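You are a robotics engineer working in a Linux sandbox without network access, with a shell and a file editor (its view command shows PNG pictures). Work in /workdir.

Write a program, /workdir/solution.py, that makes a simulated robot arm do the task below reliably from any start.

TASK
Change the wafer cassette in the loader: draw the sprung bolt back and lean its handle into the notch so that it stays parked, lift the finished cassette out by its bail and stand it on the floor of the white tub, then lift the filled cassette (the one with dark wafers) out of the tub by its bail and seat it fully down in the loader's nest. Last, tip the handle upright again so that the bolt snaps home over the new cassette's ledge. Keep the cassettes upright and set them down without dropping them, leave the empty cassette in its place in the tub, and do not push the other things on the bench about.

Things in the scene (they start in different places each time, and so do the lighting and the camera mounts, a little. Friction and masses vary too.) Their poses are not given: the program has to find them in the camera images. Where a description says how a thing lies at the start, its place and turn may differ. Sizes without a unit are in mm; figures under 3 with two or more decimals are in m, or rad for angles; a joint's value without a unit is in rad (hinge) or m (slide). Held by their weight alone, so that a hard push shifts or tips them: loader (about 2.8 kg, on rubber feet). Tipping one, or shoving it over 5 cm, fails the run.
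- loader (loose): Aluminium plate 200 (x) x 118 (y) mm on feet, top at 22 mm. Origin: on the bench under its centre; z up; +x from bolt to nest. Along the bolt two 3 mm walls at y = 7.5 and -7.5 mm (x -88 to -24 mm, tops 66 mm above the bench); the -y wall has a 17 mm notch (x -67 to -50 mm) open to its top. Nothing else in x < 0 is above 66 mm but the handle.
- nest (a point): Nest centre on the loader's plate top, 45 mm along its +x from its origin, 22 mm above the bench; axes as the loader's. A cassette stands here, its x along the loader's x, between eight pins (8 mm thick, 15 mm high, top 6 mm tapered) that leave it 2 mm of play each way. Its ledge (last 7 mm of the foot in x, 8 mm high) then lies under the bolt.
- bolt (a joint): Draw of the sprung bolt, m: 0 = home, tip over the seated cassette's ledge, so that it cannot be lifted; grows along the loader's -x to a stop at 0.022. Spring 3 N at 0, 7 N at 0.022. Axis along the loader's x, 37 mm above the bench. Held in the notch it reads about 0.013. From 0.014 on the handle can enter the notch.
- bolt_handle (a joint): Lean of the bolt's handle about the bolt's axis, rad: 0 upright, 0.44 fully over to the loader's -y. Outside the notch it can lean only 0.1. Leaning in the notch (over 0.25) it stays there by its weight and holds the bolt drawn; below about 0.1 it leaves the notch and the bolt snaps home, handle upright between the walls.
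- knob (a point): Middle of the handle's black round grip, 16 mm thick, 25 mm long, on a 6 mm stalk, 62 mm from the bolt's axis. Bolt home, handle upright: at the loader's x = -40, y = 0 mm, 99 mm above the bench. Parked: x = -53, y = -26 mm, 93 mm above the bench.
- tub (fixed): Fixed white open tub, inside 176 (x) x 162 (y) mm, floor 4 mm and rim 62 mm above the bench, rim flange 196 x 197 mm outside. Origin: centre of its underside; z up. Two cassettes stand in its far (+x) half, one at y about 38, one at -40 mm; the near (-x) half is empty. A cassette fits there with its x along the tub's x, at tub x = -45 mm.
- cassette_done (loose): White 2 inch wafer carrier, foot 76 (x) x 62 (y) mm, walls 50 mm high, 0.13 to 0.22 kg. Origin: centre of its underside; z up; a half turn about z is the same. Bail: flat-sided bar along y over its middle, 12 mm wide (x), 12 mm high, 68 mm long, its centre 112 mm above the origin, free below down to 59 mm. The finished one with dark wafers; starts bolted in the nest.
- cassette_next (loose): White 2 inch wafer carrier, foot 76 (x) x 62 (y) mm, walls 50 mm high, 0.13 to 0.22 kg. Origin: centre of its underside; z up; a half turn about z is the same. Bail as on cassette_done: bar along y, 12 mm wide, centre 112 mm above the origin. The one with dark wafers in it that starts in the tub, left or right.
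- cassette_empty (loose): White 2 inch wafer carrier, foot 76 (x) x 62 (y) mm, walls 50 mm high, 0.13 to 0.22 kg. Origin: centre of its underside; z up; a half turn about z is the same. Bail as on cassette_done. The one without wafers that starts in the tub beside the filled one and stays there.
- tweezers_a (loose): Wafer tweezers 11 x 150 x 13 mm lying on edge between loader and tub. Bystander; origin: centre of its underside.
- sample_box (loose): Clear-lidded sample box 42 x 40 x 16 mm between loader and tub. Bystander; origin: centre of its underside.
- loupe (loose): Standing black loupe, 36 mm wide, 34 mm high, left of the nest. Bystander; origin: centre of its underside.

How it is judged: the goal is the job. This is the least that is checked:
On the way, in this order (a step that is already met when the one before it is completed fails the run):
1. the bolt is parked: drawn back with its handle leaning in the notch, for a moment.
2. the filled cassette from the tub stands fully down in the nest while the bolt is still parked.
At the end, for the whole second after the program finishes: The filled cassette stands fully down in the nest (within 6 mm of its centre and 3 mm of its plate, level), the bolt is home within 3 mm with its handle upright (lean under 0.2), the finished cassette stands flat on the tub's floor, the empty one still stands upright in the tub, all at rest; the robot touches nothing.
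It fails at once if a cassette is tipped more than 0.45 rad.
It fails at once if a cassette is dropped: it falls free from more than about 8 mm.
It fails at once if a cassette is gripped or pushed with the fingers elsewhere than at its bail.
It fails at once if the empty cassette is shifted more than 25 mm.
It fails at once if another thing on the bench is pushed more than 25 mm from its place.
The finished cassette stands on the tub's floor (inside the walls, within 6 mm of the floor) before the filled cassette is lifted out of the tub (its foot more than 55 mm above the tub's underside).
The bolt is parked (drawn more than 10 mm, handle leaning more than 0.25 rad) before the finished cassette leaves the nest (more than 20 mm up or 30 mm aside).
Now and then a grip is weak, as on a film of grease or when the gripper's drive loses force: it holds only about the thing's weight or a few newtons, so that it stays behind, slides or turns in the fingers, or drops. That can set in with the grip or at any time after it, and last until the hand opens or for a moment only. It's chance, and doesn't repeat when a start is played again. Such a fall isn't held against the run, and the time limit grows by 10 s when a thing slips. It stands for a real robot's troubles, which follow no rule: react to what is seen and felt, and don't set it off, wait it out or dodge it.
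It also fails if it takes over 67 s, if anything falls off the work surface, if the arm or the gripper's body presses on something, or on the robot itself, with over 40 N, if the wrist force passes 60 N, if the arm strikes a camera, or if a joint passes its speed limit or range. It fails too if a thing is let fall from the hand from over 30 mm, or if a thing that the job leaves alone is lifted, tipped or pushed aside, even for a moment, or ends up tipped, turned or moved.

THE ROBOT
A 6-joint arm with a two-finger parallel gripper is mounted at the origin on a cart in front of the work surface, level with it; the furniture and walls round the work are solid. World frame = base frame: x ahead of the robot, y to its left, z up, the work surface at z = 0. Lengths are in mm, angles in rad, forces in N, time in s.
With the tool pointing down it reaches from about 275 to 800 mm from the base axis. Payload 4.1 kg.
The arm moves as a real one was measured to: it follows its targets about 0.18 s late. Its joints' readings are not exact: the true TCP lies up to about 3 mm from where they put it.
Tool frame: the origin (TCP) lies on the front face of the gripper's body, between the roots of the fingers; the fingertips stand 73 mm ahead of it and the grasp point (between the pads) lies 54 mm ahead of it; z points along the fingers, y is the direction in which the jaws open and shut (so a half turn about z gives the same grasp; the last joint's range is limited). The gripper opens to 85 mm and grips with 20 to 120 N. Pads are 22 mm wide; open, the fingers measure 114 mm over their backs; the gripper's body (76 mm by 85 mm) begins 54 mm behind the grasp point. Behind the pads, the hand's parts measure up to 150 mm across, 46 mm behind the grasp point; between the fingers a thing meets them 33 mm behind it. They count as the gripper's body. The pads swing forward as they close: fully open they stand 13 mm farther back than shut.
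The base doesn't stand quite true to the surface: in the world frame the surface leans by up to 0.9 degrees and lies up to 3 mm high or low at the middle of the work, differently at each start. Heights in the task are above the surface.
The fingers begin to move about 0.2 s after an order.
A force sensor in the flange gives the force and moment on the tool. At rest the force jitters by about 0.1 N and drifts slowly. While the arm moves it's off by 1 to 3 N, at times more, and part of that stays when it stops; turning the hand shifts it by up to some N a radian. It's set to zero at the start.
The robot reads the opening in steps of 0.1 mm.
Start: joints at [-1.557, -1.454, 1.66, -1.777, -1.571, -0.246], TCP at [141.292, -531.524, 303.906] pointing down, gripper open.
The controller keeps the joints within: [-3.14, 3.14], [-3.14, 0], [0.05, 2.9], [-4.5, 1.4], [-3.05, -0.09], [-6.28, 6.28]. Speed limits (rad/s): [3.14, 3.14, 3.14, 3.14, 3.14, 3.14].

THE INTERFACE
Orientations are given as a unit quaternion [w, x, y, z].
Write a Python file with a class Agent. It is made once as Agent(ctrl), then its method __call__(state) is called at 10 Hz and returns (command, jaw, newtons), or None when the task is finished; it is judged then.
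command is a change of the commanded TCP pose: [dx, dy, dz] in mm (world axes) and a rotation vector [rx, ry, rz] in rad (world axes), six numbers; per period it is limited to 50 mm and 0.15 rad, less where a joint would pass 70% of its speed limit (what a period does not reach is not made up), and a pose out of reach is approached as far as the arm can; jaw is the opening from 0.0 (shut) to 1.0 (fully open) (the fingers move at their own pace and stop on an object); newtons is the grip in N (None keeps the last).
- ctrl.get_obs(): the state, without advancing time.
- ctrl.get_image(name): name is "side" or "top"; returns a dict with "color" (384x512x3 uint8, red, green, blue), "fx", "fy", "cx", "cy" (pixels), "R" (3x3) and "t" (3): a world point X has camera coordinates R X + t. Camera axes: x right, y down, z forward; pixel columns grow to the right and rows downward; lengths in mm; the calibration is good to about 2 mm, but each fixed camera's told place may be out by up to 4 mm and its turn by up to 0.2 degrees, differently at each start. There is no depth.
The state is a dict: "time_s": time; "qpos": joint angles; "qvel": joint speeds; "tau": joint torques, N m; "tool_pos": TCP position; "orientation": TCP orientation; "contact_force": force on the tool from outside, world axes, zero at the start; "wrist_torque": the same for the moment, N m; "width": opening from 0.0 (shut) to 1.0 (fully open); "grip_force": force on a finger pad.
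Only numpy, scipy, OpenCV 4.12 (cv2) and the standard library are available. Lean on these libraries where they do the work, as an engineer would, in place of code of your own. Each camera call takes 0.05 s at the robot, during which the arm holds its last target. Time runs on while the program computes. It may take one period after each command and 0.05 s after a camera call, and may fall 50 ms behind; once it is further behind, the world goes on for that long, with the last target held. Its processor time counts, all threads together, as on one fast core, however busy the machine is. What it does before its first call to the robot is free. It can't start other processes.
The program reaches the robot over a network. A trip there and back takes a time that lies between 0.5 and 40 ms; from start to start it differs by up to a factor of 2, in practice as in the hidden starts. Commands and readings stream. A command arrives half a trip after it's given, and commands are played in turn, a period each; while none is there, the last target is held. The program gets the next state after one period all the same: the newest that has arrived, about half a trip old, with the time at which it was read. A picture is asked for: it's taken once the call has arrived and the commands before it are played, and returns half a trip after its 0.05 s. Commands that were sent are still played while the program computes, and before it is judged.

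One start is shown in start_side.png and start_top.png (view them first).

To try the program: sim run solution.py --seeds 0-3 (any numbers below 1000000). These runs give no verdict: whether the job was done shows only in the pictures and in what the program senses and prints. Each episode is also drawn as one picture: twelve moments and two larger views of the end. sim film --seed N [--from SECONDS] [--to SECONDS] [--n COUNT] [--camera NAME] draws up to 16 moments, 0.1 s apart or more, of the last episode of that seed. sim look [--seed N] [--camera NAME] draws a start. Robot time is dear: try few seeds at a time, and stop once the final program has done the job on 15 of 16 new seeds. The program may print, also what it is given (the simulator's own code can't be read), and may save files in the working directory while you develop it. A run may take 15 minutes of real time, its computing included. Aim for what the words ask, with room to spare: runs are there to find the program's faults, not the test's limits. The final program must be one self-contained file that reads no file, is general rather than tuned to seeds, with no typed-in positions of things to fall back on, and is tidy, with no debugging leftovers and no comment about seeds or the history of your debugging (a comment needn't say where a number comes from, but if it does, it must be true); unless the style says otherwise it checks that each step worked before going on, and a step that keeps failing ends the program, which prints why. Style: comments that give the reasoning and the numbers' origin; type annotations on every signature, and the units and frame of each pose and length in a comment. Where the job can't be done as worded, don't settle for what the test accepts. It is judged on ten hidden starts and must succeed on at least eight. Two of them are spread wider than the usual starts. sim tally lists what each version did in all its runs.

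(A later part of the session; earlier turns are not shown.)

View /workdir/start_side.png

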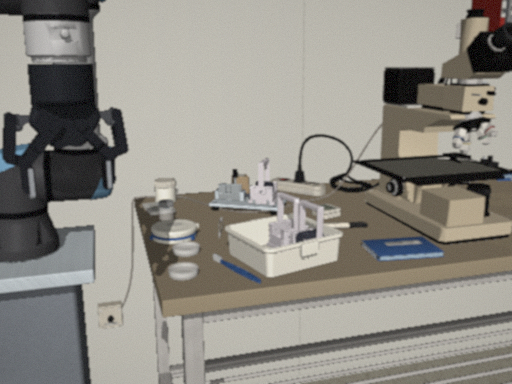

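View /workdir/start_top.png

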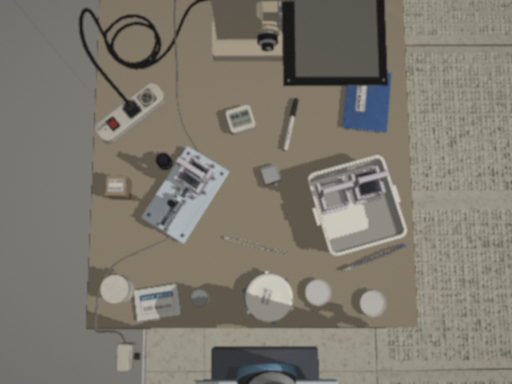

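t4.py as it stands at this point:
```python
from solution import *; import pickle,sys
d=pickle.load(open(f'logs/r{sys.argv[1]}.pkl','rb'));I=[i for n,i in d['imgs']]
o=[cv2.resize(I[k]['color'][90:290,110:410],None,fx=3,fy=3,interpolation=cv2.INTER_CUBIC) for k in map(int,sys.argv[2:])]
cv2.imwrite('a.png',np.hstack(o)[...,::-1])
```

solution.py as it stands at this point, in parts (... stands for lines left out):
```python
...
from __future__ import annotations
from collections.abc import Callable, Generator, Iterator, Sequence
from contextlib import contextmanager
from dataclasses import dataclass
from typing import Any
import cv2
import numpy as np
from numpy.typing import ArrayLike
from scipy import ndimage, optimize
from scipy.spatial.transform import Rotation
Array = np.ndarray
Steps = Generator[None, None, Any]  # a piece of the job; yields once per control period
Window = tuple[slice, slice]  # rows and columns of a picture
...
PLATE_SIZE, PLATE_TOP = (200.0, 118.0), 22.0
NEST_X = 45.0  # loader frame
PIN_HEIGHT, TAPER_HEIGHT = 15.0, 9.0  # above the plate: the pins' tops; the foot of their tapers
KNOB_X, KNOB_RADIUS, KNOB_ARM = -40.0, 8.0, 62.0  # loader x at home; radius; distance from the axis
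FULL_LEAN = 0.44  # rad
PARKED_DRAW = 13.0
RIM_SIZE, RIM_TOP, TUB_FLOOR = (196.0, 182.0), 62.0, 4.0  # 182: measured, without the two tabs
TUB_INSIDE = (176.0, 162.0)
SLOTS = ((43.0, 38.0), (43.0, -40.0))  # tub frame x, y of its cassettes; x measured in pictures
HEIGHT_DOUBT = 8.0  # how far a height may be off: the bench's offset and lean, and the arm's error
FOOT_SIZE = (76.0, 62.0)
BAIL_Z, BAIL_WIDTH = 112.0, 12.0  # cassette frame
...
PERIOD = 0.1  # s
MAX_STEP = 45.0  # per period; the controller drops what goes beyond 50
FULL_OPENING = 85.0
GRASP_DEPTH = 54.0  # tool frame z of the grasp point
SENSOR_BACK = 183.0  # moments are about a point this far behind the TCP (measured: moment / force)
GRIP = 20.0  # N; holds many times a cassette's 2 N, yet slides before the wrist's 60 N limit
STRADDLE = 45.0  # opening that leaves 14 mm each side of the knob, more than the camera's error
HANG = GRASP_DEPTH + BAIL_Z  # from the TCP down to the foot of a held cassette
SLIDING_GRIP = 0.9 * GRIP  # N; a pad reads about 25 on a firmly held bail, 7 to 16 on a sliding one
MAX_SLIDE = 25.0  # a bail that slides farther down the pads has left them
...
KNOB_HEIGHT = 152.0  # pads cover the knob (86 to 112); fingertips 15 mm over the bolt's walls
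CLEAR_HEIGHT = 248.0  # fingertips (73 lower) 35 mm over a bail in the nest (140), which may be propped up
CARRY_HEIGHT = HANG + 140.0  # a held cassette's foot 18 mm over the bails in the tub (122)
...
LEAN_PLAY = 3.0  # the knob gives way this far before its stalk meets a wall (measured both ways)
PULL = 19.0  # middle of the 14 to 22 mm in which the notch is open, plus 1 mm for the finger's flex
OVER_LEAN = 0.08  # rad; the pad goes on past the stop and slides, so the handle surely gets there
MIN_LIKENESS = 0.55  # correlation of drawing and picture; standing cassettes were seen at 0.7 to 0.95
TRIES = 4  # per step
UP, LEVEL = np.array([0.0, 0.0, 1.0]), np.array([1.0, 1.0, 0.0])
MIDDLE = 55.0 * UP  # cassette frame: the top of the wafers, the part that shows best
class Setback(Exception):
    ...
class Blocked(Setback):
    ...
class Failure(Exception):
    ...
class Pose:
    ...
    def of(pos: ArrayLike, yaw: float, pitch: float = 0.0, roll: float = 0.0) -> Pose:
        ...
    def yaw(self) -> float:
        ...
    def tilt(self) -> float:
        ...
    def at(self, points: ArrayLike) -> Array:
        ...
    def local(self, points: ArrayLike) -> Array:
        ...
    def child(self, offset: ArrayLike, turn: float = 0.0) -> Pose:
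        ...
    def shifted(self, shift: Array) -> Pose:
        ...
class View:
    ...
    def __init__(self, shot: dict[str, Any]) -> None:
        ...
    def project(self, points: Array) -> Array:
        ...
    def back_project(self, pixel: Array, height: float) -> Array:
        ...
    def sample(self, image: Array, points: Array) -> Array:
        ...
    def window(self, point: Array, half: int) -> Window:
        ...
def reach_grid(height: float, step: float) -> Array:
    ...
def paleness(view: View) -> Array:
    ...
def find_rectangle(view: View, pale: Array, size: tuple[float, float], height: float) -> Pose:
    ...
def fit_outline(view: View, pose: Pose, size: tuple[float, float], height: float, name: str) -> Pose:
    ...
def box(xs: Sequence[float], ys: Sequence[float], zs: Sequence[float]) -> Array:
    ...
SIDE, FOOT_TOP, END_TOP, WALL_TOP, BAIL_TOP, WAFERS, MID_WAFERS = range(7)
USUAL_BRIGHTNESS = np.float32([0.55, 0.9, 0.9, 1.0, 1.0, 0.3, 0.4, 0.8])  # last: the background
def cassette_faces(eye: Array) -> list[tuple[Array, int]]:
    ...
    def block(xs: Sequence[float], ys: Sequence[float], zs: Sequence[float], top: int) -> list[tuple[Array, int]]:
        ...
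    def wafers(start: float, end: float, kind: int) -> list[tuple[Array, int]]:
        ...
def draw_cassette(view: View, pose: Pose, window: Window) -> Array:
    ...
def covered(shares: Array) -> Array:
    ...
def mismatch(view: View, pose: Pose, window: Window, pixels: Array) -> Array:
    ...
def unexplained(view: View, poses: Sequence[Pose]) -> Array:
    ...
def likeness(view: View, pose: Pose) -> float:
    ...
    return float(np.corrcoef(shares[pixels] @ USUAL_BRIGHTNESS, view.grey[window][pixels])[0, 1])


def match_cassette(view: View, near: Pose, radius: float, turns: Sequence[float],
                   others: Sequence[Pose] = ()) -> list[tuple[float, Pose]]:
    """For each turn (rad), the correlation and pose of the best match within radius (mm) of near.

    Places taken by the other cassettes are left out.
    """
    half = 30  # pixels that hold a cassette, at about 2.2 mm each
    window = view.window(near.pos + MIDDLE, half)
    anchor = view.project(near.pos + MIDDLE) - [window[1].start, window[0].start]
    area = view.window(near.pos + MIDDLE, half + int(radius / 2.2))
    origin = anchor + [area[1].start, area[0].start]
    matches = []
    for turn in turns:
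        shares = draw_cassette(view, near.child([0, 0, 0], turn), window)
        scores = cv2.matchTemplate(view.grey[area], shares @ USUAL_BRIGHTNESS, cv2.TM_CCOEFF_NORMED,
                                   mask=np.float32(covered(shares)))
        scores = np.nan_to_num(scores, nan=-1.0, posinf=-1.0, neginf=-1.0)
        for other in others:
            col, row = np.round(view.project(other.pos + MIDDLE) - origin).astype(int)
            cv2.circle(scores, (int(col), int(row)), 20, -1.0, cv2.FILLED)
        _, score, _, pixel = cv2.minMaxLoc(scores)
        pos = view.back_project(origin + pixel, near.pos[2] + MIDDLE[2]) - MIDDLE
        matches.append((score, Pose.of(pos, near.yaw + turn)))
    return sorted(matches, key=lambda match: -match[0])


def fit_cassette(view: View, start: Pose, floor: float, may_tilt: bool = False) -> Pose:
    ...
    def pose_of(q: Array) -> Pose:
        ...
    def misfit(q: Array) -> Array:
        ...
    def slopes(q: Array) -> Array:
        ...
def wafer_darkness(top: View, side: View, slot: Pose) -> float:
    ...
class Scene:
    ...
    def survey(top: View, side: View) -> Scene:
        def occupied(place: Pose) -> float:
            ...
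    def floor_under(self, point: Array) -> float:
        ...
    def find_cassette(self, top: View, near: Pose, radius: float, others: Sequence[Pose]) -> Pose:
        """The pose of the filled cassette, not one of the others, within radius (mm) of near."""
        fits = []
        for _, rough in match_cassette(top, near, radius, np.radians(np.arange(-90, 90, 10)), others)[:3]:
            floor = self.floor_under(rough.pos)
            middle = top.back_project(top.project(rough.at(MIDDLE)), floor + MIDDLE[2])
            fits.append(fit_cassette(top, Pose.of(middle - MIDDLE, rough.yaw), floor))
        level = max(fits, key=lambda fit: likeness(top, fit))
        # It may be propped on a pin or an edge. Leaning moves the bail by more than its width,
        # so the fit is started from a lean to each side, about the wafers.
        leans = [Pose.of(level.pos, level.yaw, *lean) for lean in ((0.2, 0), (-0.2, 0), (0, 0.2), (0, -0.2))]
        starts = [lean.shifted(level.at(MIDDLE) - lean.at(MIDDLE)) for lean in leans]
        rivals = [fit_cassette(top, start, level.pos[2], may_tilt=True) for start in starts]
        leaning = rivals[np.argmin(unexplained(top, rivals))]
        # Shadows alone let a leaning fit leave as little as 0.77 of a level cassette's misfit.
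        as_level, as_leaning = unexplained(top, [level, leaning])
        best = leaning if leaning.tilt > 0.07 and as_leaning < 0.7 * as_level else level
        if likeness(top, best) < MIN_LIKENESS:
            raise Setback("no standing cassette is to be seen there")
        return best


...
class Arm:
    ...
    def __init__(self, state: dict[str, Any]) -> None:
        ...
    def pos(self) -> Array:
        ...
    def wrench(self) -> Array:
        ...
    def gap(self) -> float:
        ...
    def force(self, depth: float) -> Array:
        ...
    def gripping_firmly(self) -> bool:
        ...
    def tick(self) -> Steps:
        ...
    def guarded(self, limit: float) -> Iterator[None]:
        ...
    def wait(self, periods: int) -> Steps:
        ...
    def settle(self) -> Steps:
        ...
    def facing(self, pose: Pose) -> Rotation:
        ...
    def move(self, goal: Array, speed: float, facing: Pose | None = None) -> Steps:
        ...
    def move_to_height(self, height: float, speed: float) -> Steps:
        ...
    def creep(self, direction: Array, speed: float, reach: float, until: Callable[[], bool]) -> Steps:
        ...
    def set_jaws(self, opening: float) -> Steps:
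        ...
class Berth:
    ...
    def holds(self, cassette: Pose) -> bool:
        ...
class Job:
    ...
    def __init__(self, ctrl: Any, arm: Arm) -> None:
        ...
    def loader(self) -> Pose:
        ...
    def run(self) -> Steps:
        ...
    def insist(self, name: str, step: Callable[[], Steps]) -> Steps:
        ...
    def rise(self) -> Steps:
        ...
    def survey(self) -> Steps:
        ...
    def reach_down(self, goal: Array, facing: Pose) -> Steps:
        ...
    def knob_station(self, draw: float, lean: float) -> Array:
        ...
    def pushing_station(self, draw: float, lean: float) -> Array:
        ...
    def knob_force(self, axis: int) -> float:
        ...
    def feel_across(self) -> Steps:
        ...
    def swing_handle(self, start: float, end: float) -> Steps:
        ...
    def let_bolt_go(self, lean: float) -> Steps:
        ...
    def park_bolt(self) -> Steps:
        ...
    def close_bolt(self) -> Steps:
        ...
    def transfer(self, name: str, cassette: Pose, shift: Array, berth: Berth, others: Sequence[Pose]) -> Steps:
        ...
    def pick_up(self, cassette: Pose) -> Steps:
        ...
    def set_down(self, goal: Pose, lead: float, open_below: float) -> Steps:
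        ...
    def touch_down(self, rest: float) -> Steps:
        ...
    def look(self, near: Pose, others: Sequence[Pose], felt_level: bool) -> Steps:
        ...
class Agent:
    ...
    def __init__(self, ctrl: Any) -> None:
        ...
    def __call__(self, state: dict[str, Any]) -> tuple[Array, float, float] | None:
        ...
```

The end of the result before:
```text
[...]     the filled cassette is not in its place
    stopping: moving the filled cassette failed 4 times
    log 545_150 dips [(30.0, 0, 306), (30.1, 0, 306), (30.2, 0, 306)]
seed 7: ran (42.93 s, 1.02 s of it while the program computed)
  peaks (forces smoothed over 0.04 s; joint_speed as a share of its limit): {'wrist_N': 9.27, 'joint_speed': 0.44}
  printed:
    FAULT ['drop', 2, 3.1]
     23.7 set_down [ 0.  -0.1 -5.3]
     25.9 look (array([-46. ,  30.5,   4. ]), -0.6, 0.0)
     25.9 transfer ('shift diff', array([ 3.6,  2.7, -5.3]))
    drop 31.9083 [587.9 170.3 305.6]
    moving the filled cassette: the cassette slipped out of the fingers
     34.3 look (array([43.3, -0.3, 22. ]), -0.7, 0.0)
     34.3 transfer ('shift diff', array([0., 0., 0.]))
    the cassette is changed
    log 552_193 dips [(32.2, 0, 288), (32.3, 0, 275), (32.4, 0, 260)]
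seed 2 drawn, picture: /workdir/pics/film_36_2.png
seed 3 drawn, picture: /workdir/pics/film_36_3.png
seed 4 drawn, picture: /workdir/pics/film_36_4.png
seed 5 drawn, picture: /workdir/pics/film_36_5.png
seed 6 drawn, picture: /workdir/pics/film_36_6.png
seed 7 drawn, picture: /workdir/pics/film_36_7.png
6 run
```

```bash
cd /workdir; cp logs/r565_127.pkl logs_ok/x_pitch.pkl;cp logs/r527_142.pkl logs_ok/x_roll.pkl;cp logs/r538_205.pkl logs_ok/x_drop5.pkl;cp logs/r545_150.pkl logs_ok/x_drop6.pkl; python3 t4.py 538_205 2 3; cp a.png b.png; python3 t4.py 545_150 3 4; python3 -c "
import cv2,numpy as np
cv2.imwrite('b.png',np.vstack([cv2.imread('b.png'),cv2.imread('a.png')]))";  python3 t4.py 565_127 3 4; python3 -c "
import cv2,numpy as np
cv2.imwrite('b.png',np.vstack([cv2.imread('b.png'),cv2.imread('a.png')]))"; sim film --seed 6 --from 29.6 --to 30.7 --n 12
```

View /workdir/b.png

```text
picture: /workdir/pics/part_1_6.png
```

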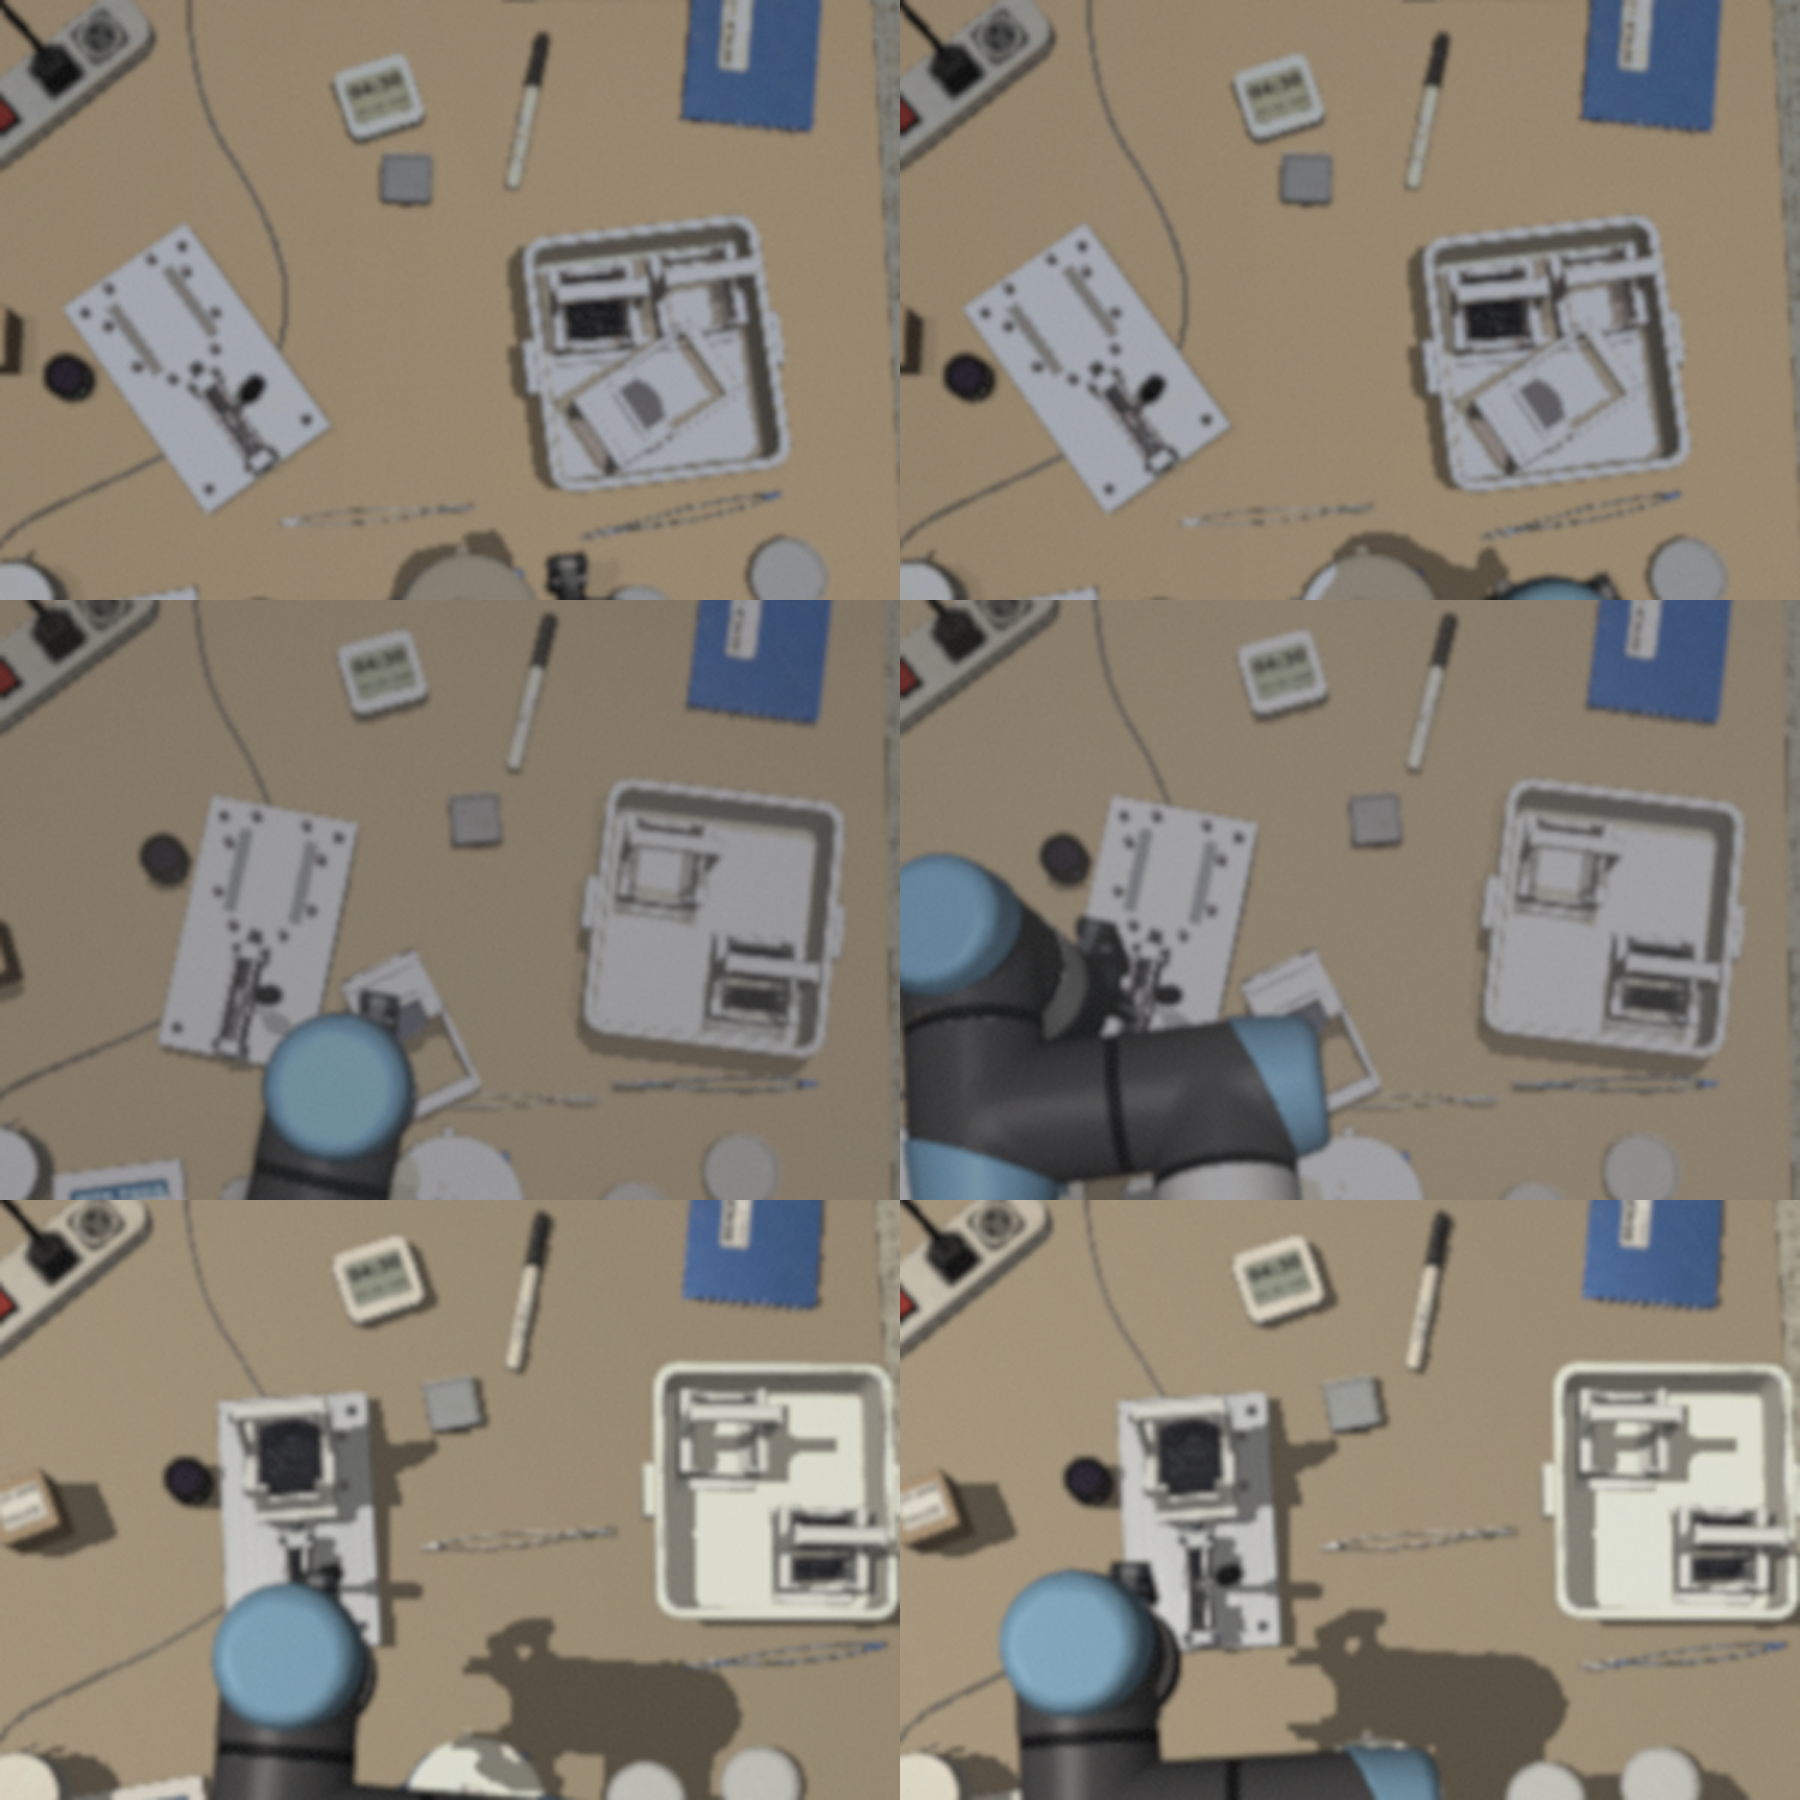

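```bash
cd /workdir; python3 - <<'E'
s=open('solution.py').read()
def rep(x,y,n=1):
    global s
    assert s.count(x)==n,(x,s.count(x))
    s=s.replace(x,y)
rep('''                   others: Sequence[Pose] = ()) -> list''','''                   others: Sequence[Pose] = (), pale: Array | None = None) -> list''')
rep('''    Places taken by the other cassettes are left out.
''','''    Places taken by the other cassettes are left out. So are, given the picture's paleness, those
    where bail and walls would be bench: any dark thing would otherwise pass for wafers.
''')
rep('''        for other in others:
            col''','''        if pale is not None:
            white = shares[..., WALL_TOP] + shares[..., BAIL_TOP]
            scores[cv2.matchTemplate(pale[area], white / white.sum(), cv2.TM_CCORR) < 0.6] = -1.0
        for other in others:
            col''')
rep('''        fits = []
        for _, rough in match_cassette(top, near, radius, np.radians(np.arange(-90, 90, 10)), others)[:3]:''','''        fits, turns = [], np.radians(np.arange(-90, 90, 10))
        for _, rough in match_cassette(top, near, radius, turns, others, paleness(top))[:3]:''')
open('solution.py','w').write(s)
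E
cat > t5.py <<'E'
import solution as S
from solution import *; import pickle,sys,glob,time
cv2.setNumThreads(1);S.MIN_LIKENESS=0
np.set_printoptions(precision=1,suppress=True,linewidth=200)
for f in sorted(glob.glob('logs_ok/*.pkl')):
  d=pickle.load(open(f,'rb'));I=[i for n,i in d['imgs']]
  s=Scene.survey(View(I[0]),View(I[1]))
  nest=s.loader.child([45,0,22]);spot=s.tub.child([-42,.85*s.tub.local(s.filled.pos)[1],4])
  for k,i in enumerate(I[2:5]):
    top=View(i);t=time.time()
    intub=k==0 or '498_126' in f or 'drop5' in f
    P=spot if intub else nest
    c=s.find_cassette(top,P,130,[s.filled,s.empty] if intub else [spot,s.empty])
    w=top.window(c.at(MIDDLE),30);sh=draw_cassette(top,c,w);wh=sh[...,3]+sh[...,4]
    print(f[8:-4],k,P.local(c.pos),'tilt %.2f like %.2f pale %.2f unex %.2f t %.1f'%(c.tilt,likeness(top,c),(paleness(top)[w]*wh).sum()/wh.sum(),unexplained(top,[c])[0],time.time()-t))
E
python3 t5.py
```

```text
r498_126 0 [ 2.9 -0.7  0. ] tilt 0.00 like 0.83 pale 0.89 unex 0.24 t 1.1
r498_126 1 [3.3 5.1 0. ] tilt 0.00 like 0.84 pale 0.89 unex 0.23 t 0.9
r498_126 2 [3.3 4.4 0. ] tilt 0.00 like 0.84 pale 0.89 unex 0.23 t 1.1
r500_245 0 [ 1.8 -1.6  0. ] tilt 0.00 like 0.88 pale 0.89 unex 0.17 t 1.0
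r500_245 1 [ 0.9 -0.2  0. ] tilt 0.00 like 0.95 pale 0.88 unex 0.07 t 1.0
r503_214 0 [-3.6 -2.1  0. ] tilt 0.00 like 0.89 pale 0.86 unex 0.18 t 0.8
r503_214 1 [0.3 0.8 0. ] tilt 0.00 like 0.71 pale 0.90 unex 0.18 t 1.0
r505_218 0 [-0.4  0.7  0. ] tilt 0.00 like 0.86 pale 0.87 unex 0.13 t 0.9
r505_218 1 [0.2 0.7 0. ] tilt 0.00 like 0.96 pale 0.89 unex 0.06 t 0.9
r514_198 0 [-1.4 -1.4  0. ] tilt 0.00 like 0.91 pale 0.83 unex 0.12 t 1.0
r514_198 1 [ 0.6 -0.1  0. ] tilt 0.00 like 0.87 pale 0.80 unex 0.19 t 1.0
r517_207 0 [-2.4 -2.7  0. ] tilt 0.00 like 0.86 pale 0.87 unex 0.15 t 0.8
r517_207 1 [-1.9  0.2  0. ] tilt 0.00 like 0.94 pale 0.89 unex 0.08 t 1.0
r527_142 0 [-2.2 -1.8  0. ] tilt 0.00 like 0.89 pale 0.91 unex 0.13 t 1.0
r527_142 1 [-1.5 -0.1  0. ] tilt 0.00 like 0.93 pale 0.90 unex 0.09 t 0.9
r533_134 0 [ 1.2 -1.2 -0. ] tilt 0.00 like 0.88 pale 0.89 unex 0.17 t 0.9
r533_134 1 [1.1 0.2 0. ] tilt 0.00 like 0.96 pale 0.92 unex 0.06 t 0.9
r535_175 0 [ 2.1 -1.7  0. ] tilt 0.00 like 0.90 pale 0.90 unex 0.12 t 1.0
r535_175 1 [-0.7  0.3  0. ] tilt 0.00 like 0.91 pale 0.91 unex 0.14 t 0.9
r538_205 0 [-1.9 -0.8  0. ] tilt 0.00 like 0.85 pale 0.89 unex 0.19 t 0.9
r538_205 1 [-0.5  0.1  0. ] tilt 0.00 like 0.96 pale 0.90 unex 0.06 t 0.9
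Traceback (most recent call last):
  File "/workdir/t5.py", line 13, in <module>
    c=s.find_cassette(top,P,130,[s.filled,s.empty] if intub else [spot,s.empty])
  File "/workdir/solution.py", line 435, in find_cassette
    raise Setback("no standing cassette is to be seen there")
solution.Setback: no standing cassette is to be seen there
```

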